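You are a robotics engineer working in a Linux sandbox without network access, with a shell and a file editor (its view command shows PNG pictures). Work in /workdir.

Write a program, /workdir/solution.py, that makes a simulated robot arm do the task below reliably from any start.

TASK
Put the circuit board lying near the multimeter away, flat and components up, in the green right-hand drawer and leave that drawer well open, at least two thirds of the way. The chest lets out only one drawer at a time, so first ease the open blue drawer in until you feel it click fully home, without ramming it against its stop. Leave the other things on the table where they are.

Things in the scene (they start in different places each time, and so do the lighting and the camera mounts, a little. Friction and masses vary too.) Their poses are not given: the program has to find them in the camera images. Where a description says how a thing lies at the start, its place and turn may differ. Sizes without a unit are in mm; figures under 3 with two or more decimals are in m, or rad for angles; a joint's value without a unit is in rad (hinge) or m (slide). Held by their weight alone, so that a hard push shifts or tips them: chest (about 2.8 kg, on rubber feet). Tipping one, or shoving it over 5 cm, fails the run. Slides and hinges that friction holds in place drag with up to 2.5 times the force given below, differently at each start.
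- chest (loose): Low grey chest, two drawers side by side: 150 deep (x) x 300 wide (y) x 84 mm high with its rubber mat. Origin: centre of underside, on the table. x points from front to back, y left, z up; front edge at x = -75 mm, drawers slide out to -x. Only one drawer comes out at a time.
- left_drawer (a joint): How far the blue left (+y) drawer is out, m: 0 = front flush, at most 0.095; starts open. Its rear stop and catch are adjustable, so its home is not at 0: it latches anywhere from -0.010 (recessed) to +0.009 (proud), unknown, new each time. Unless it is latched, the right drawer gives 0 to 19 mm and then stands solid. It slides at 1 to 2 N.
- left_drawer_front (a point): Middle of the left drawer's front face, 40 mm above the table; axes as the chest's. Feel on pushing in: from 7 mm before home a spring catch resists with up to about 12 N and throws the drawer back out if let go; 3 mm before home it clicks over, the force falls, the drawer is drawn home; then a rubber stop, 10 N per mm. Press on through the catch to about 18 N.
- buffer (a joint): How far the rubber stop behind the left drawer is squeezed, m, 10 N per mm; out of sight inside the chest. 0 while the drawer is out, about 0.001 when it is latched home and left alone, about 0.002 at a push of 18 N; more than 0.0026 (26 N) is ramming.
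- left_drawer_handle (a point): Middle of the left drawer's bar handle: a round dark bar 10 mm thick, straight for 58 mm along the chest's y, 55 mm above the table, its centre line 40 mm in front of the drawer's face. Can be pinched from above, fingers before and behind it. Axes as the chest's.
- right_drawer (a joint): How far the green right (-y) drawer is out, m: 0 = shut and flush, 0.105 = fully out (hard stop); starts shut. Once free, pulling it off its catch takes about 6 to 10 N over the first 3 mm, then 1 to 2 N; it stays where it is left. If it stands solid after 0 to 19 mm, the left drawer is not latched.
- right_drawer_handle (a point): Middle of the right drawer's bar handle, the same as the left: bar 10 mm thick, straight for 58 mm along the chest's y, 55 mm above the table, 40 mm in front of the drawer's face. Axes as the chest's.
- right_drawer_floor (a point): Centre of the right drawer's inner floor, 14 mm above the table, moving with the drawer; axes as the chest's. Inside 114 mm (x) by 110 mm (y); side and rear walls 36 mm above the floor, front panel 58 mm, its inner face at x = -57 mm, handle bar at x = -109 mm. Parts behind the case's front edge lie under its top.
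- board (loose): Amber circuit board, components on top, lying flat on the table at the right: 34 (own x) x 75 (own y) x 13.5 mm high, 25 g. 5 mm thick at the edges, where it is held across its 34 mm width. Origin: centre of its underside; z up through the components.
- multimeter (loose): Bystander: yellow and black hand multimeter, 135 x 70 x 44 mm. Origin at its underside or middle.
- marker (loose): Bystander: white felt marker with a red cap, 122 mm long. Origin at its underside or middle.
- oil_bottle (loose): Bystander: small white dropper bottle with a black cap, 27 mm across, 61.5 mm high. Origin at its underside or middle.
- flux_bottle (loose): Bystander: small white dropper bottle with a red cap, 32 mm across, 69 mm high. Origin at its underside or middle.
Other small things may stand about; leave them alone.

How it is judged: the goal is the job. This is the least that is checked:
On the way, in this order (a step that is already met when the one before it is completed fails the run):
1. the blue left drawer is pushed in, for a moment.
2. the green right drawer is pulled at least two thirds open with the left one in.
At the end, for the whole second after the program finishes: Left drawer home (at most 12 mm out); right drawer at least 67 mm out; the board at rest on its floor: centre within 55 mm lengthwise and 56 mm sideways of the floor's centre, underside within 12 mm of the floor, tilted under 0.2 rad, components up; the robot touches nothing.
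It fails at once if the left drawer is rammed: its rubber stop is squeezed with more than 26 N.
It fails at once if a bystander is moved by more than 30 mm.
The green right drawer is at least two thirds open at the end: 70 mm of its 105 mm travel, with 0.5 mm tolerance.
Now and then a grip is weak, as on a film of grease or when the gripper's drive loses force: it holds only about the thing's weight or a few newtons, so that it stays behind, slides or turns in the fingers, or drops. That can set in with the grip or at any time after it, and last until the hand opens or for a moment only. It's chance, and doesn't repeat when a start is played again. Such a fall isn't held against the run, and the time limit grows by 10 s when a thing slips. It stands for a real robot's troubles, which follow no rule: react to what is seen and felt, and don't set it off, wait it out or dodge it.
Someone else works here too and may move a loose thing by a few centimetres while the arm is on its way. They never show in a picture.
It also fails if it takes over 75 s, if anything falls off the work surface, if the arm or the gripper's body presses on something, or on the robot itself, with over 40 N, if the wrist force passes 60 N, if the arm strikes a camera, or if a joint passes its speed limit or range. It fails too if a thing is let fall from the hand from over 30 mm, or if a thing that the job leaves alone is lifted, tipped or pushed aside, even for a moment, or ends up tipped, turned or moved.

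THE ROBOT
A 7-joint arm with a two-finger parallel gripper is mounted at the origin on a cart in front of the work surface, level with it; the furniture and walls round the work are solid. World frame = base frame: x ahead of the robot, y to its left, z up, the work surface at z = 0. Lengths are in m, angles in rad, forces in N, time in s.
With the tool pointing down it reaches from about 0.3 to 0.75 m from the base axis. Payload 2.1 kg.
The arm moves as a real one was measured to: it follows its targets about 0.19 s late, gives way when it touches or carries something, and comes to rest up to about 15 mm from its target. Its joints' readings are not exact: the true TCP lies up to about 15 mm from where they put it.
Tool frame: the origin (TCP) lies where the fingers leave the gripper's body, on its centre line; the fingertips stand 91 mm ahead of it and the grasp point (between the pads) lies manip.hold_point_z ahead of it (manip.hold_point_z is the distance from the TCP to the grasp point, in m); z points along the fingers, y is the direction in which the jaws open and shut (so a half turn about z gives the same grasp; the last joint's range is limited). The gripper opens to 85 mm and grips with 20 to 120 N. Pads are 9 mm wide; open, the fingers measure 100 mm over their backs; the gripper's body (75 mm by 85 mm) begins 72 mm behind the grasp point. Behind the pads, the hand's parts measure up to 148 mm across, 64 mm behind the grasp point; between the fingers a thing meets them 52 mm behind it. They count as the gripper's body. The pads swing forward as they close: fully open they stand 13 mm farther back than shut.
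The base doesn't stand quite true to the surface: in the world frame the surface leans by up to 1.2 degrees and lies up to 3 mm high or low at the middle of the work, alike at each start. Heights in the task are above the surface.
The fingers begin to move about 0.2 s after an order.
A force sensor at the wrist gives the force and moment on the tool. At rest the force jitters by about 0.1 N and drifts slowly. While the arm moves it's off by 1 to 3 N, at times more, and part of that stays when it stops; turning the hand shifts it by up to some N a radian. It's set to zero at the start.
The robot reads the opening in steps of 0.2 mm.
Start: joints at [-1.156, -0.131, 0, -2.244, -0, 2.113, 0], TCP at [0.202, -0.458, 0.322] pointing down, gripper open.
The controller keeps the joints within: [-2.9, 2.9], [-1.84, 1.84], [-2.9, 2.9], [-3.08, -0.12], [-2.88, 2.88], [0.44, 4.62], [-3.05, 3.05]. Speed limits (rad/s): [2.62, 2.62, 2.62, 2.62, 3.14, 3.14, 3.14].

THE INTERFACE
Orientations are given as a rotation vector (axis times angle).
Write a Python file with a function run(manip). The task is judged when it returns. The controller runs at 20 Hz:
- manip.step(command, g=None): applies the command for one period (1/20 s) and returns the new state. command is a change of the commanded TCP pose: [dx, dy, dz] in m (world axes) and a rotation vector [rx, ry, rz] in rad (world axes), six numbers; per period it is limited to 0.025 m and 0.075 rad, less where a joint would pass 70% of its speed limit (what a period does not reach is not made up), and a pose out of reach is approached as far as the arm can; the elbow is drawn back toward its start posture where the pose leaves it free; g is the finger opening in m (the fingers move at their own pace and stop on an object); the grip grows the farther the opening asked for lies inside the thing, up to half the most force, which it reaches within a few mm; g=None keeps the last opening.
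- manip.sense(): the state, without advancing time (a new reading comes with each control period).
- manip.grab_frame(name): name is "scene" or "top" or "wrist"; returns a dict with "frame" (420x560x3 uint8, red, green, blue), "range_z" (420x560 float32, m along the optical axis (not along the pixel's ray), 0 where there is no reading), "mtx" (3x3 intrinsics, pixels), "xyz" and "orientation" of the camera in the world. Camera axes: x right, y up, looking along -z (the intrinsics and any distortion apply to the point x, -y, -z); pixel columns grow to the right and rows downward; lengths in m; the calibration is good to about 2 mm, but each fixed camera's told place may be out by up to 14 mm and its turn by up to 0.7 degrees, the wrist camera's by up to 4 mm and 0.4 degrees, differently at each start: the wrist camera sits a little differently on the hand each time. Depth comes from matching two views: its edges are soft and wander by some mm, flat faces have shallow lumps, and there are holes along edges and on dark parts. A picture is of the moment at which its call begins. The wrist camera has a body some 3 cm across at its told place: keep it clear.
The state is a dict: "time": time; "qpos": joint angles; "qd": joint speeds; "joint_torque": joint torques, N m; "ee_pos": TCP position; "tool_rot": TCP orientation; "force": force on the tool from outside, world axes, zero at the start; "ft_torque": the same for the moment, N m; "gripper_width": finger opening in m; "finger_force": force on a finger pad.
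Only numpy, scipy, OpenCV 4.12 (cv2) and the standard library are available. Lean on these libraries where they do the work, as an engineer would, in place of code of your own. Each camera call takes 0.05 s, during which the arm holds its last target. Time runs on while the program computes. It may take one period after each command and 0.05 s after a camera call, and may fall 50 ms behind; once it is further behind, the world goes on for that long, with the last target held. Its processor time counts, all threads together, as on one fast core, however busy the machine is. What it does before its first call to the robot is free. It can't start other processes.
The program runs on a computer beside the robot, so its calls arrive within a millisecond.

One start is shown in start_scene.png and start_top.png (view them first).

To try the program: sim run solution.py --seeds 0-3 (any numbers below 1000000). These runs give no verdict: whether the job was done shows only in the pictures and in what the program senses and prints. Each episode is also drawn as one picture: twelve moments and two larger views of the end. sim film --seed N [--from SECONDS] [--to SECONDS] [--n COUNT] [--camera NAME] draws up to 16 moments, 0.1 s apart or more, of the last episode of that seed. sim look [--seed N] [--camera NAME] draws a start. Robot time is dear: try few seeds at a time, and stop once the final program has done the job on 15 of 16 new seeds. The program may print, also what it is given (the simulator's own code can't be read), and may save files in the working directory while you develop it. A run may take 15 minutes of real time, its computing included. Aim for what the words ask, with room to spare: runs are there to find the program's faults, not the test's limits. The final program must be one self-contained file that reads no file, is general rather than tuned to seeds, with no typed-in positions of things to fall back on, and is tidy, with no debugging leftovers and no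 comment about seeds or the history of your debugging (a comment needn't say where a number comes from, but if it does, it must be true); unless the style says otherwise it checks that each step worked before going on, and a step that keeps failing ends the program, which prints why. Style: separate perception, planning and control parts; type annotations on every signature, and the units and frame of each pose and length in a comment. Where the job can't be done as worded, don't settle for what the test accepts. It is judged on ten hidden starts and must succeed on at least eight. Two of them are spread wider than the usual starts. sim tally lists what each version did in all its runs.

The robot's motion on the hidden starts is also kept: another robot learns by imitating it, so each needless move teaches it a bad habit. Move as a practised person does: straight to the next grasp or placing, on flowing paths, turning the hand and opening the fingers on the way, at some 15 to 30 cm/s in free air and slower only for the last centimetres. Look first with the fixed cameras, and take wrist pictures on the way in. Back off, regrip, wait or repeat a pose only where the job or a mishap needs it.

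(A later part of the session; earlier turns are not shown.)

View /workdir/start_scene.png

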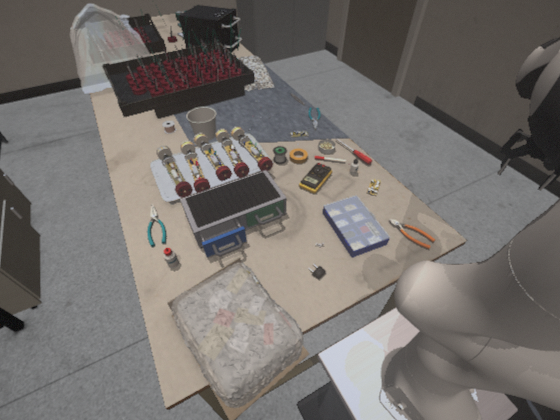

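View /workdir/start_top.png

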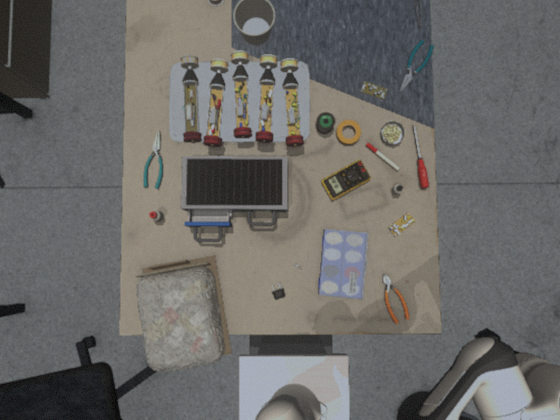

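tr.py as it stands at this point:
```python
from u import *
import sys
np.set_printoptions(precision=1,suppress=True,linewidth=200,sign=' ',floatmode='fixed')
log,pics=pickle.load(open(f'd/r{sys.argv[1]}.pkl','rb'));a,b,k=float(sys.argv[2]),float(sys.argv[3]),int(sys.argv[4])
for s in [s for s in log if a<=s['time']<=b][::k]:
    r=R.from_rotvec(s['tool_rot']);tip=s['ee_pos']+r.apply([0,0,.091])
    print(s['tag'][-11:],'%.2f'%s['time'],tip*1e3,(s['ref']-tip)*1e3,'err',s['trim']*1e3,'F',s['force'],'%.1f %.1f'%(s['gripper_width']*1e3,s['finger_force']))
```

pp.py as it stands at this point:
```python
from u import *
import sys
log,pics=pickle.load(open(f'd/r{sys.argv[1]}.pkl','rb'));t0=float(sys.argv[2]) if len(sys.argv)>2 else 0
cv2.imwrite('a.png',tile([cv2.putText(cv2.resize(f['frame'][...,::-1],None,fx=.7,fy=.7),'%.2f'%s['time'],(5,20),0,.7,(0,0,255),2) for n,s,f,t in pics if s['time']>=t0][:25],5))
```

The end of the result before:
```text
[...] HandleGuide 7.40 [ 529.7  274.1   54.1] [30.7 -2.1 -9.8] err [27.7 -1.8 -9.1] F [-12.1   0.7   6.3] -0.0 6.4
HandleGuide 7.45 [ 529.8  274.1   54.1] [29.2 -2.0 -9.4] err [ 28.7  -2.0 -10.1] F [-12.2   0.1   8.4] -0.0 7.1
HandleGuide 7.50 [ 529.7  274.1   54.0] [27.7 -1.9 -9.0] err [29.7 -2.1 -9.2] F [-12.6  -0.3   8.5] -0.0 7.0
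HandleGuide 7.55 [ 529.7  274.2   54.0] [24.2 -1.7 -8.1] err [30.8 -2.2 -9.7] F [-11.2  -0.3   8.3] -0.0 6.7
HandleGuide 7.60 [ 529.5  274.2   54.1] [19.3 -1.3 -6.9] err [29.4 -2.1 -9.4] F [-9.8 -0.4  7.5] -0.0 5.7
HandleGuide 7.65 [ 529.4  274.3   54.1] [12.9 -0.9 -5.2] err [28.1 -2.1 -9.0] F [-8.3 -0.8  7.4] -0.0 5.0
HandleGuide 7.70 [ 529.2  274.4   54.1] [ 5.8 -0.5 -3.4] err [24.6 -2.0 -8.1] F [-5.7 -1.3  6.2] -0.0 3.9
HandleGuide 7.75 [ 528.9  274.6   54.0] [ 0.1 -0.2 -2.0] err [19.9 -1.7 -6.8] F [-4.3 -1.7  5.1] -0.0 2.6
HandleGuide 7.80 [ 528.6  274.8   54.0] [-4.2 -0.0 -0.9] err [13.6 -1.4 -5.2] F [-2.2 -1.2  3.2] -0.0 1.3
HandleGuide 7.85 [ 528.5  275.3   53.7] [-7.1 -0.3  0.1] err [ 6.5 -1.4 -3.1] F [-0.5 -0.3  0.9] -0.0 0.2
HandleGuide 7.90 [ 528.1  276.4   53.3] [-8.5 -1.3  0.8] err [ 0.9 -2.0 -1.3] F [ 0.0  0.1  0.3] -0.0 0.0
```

```bash
cd /workdir; python3 tr.py 6 15.2 16.5 1; python3 tr.py 6 19.1 20.1 2; grep -A45 'seed 6: ran (25.95' all.log | grep 'find_b\|upset\|slip'; python3 pp.py 6 13.5
```

View /workdir/a.png

```text
touch_down 15.20 [ 663.1 -159.4    6.6] [-3.7  1.0 -3.2] err [-3.6  1.1  0.5] F [ 2.2 -2.0 -0.1] 55.9 0.0
touch_down 15.25 [ 663.3 -159.6    5.3] [-3.8  1.2 -3.2] err [-3.8  1.2  0.6] F [ 1.8 -2.2  0.0] 55.9 0.0
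touch_down 15.30 [ 663.4 -159.6    4.1] [-4.0  1.2 -3.2] err [-3.9  1.2  0.6] F [ 1.4 -2.5  0.0] 55.9 0.0
touch_down 15.35 [ 663.8 -159.7    3.4] [-4.3  1.3 -3.7] err [-4.3  1.3  0.0] F [-3.5 -0.8  7.8] 55.9 3.9
touch_down 15.40 [ 664.0 -159.8    3.4] [-4.6  1.3 -5.0] err [-4.5  1.4 -1.3] F [ 0.1 -1.9  4.1] 55.9 2.2
ove_fingers 15.45 [ 664.0 -159.8    3.4] [-4.6  1.3 -0.0] err [-4.6  1.4 -2.5] F [-0.9 -1.7  4.9] 55.9 2.5
ove_fingers 15.50 [ 664.0 -159.8    3.5] [-4.6  1.3  0.3] err [-4.6  1.4 -3.9] F [ 1.9 -2.4  0.6] 55.9 0.1
ove_fingers 15.55 [ 664.0 -159.8    3.5] [-4.6  1.3  0.8] err [-4.6  1.3 -5.1] F [ 2.0 -2.5  0.5] 55.9 0.4
ove_fingers 15.60 [ 664.1 -159.8    3.6] [-4.6  1.3  1.2] err [-4.6  1.3 -0.2] F [ 1.6 -2.4  0.0] 55.9 0.1
ove_fingers 15.65 [ 664.9 -160.5    4.6] [-5.5  2.1  0.7] err [-5.5  2.1 -0.7] F [ 2.3 -2.5  0.9] 50.1 0.2
ove_fingers 15.70 [ 665.1 -160.6    5.8] [-5.7  2.2 -0.0] err [-5.7  2.2 -1.4] F [ 1.6 -2.0  0.8] 42.7 0.3
ove_fingers 15.75 [ 665.2 -160.5    6.7] [-5.8  2.1 -0.9] err [-5.8  2.1 -1.9] F [ 2.1 -2.7  0.7] 35.1 0.5
ove_fingers 15.80 [ 665.4 -160.6    7.6] [-6.0  2.1 -1.8] err [-6.0  2.1 -2.3] F [ 1.9 -2.6  0.3] 29.9 61.3
ove_fingers 15.85 [ 665.2 -160.3    7.9] [-5.8  1.8 -2.1] err [-5.8  1.8 -2.1] F [ 1.9 -2.4 -0.2] 29.9 60.4
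:PlaceGuide 15.90 [ 665.0 -160.0    7.7] [-5.6  1.5 -1.9] err [-5.6  1.5 -1.9] F [ 1.6 -2.2 -1.1] 29.9 60.4
:PlaceGuide 15.95 [ 664.9 -159.8    7.5] [-5.5  1.3 -1.0] err [-5.5  1.3 -1.8] F [ 1.6 -2.8  0.1] 29.9 60.6
:PlaceGuide 16.00 [ 664.8 -159.7    7.6] [-5.4  1.3  1.2] err [-5.4  1.3 -1.8] F [ 1.9 -2.5  0.3] 29.9 60.2
:PlaceGuide 16.05 [ 664.5 -159.6    7.6] [-5.1  1.1  4.9] err [-5.1  1.1 -1.9] F [ 1.6 -2.3 -0.3] 32.9 13.4
:PlaceGuide 16.10 [ 664.1 -159.5    8.0] [-4.7  1.0  9.8] err [-4.7  1.0 -1.4] F [ 1.0 -2.1 -0.7] 33.8 2.3
:PlaceGuide 16.15 [ 663.8 -159.3    9.2] [-4.4  0.9 15.3] err [-4.4  0.9 -0.4] F [ 1.1 -2.3 -0.9] 33.8 1.9
:PlaceGuide 16.20 [ 663.6 -159.3   11.7] [-4.2  0.8 21.0] err [-4.2  0.8  0.8] F [ 1.6 -3.3 -1.1] 33.5 2.5
:PlaceGuide 16.25 [ 663.5 -159.2   15.9] [-4.1  0.8 26.6] err [-4.1  0.8  1.9] F [ 2.0 -3.2 -2.2] 23.4 3.4
ollow:Guide 16.30 [ 663.4 -159.2   21.8] [-4.0  0.7 31.9] err [-4.0  0.7  2.7] F [ 1.0 -3.7 -1.9] 23.4 7.4
ollow:Guide 16.35 [ 663.4 -159.2   29.5] [-4.0  0.7 25.1] err [-4.0  0.7  3.3] F [ 1.3 -2.2 -1.0] 23.9 1.5
ollow:Guide 16.40 [ 663.7 -159.1   38.0] [-4.3  0.7 18.8] err [-4.3  0.7  4.5] F [ 2.3 -2.8  0.4] 16.0 0.0
ollow:Guide 16.45 [ 664.1 -159.1   46.3] [-4.7  0.6 14.3] err [-4.7  0.6  7.5] F [ 2.1 -2.0  0.7] 3.6 0.0
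ollow:Guide 16.50 [ 664.4 -159.1   53.6] [-4.9  0.6 12.2] err [-5.0  0.6  1.0] F [ 1.4 -1.7  0.2] 9.6 0.0
touch_down 19.10 [ 663.7 -160.8    3.3] [-1.9  0.4 -3.6] err [-1.9  0.5  0.1] F [-2.8 -1.7 10.1] 55.9 5.7
ove_fingers 19.20 [ 663.9 -160.8    3.4] [-2.2  0.4 -0.1] err [-2.2  0.5 -2.4] F [-0.2 -1.9  3.8] 55.9 1.8
ove_fingers 19.30 [ 663.9 -160.8    3.5] [-2.2  0.4  0.7] err [-2.2  0.4 -5.1] F [ 1.7 -2.1  0.6] 55.9 0.3
ove_fingers 19.40 [ 664.8 -161.4    4.5] [-3.1  1.0  0.7] err [-3.1  1.0 -0.8] F [ 2.4 -2.8  0.7] 50.1 0.2
ove_fingers 19.50 [ 665.2 -161.5    6.6] [-3.5  1.1 -1.0] err [-3.5  1.1 -1.9] F [ 1.9 -2.2  0.6] 35.1 0.3
ove_fingers 19.60 [ 664.9 -161.3    7.8] [-3.2  0.9 -2.2] err [-3.2  0.9 -2.2] F [ 1.8 -2.5  0.6] 29.9 60.4
:PlaceGuide 19.70 [ 664.2 -160.8    7.5] [-2.5  0.4 -1.1] err [-2.5  0.4 -1.8] F [ 1.6 -2.3  0.1] 29.9 60.5
:PlaceGuide 19.80 [ 664.0 -160.7    7.6] [-2.3  0.3  4.8] err [-2.3  0.3 -1.9] F [ 2.1 -2.3 -0.8] 29.9 60.4
:PlaceGuide 19.90 [ 663.3 -160.7    9.2] [-1.6  0.3 15.3] err [-1.6  0.3 -0.5] F [ 1.5 -2.3 -1.4] 29.9 60.4
:PlaceGuide 20.00 [ 662.9 -160.9   15.7] [-1.3  0.5 26.7] err [-1.3  0.5  1.9] F [ 2.0 -1.7 -0.2] 29.9 60.4
:PlaceGuide 20.10 [ 662.9 -161.1   29.5] [-1.2  0.7 36.6] err [-1.2  0.7  3.2] F [ 1.7 -2.6 -1.3] 29.9 60.4
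    0.05-0.05    find_boards [[ 0.6583 -0.1562  0.0107] yaw 2.514 tilt 0.13 up True]
    13.60-13.60    find_boards [[ 0.6587 -0.1616  0.012 ] yaw 2.528 tilt 0.05 up True]
    13.85-13.85    find_boards [[ 0.6583 -0.1613  0.0113] yaw 2.534 tilt 0.01 up True]
    14.10-14.10    find_boards [[ 0.6584 -0.1602  0.0111] yaw 2.513 tilt 0.02 up True]
    14.35-14.35    find_boards [[ 0.659  -0.158   0.0109] yaw 2.439 tilt 0.01 up True]
    14.60-14.60    find_boards [[ 0.6597 -0.1583  0.0109] yaw 2.521 tilt 0.01 up True]
    17.25-17.25    find_boards [[ 0.656  -0.1626  0.0114] yaw 2.517 tilt 0.03 up True]
    17.35-17.35    find_boards [[ 0.6573 -0.1603  0.0112] yaw 2.518 tilt 0.01 up True]
    17.60-17.60    find_boards [[ 0.6566 -0.1619  0.0113] yaw 2.496 tilt 0.01 up True]
    17.85-17.85    find_boards []
    18.10-18.10    find_boards [[ 0.6615 -0.1608  0.011 ] yaw 2.506 tilt 0.01 up True]
    18.35-18.35    find_boards [[ 0.6621 -0.16    0.0109] yaw 2.506 tilt 0.01 up True]
```

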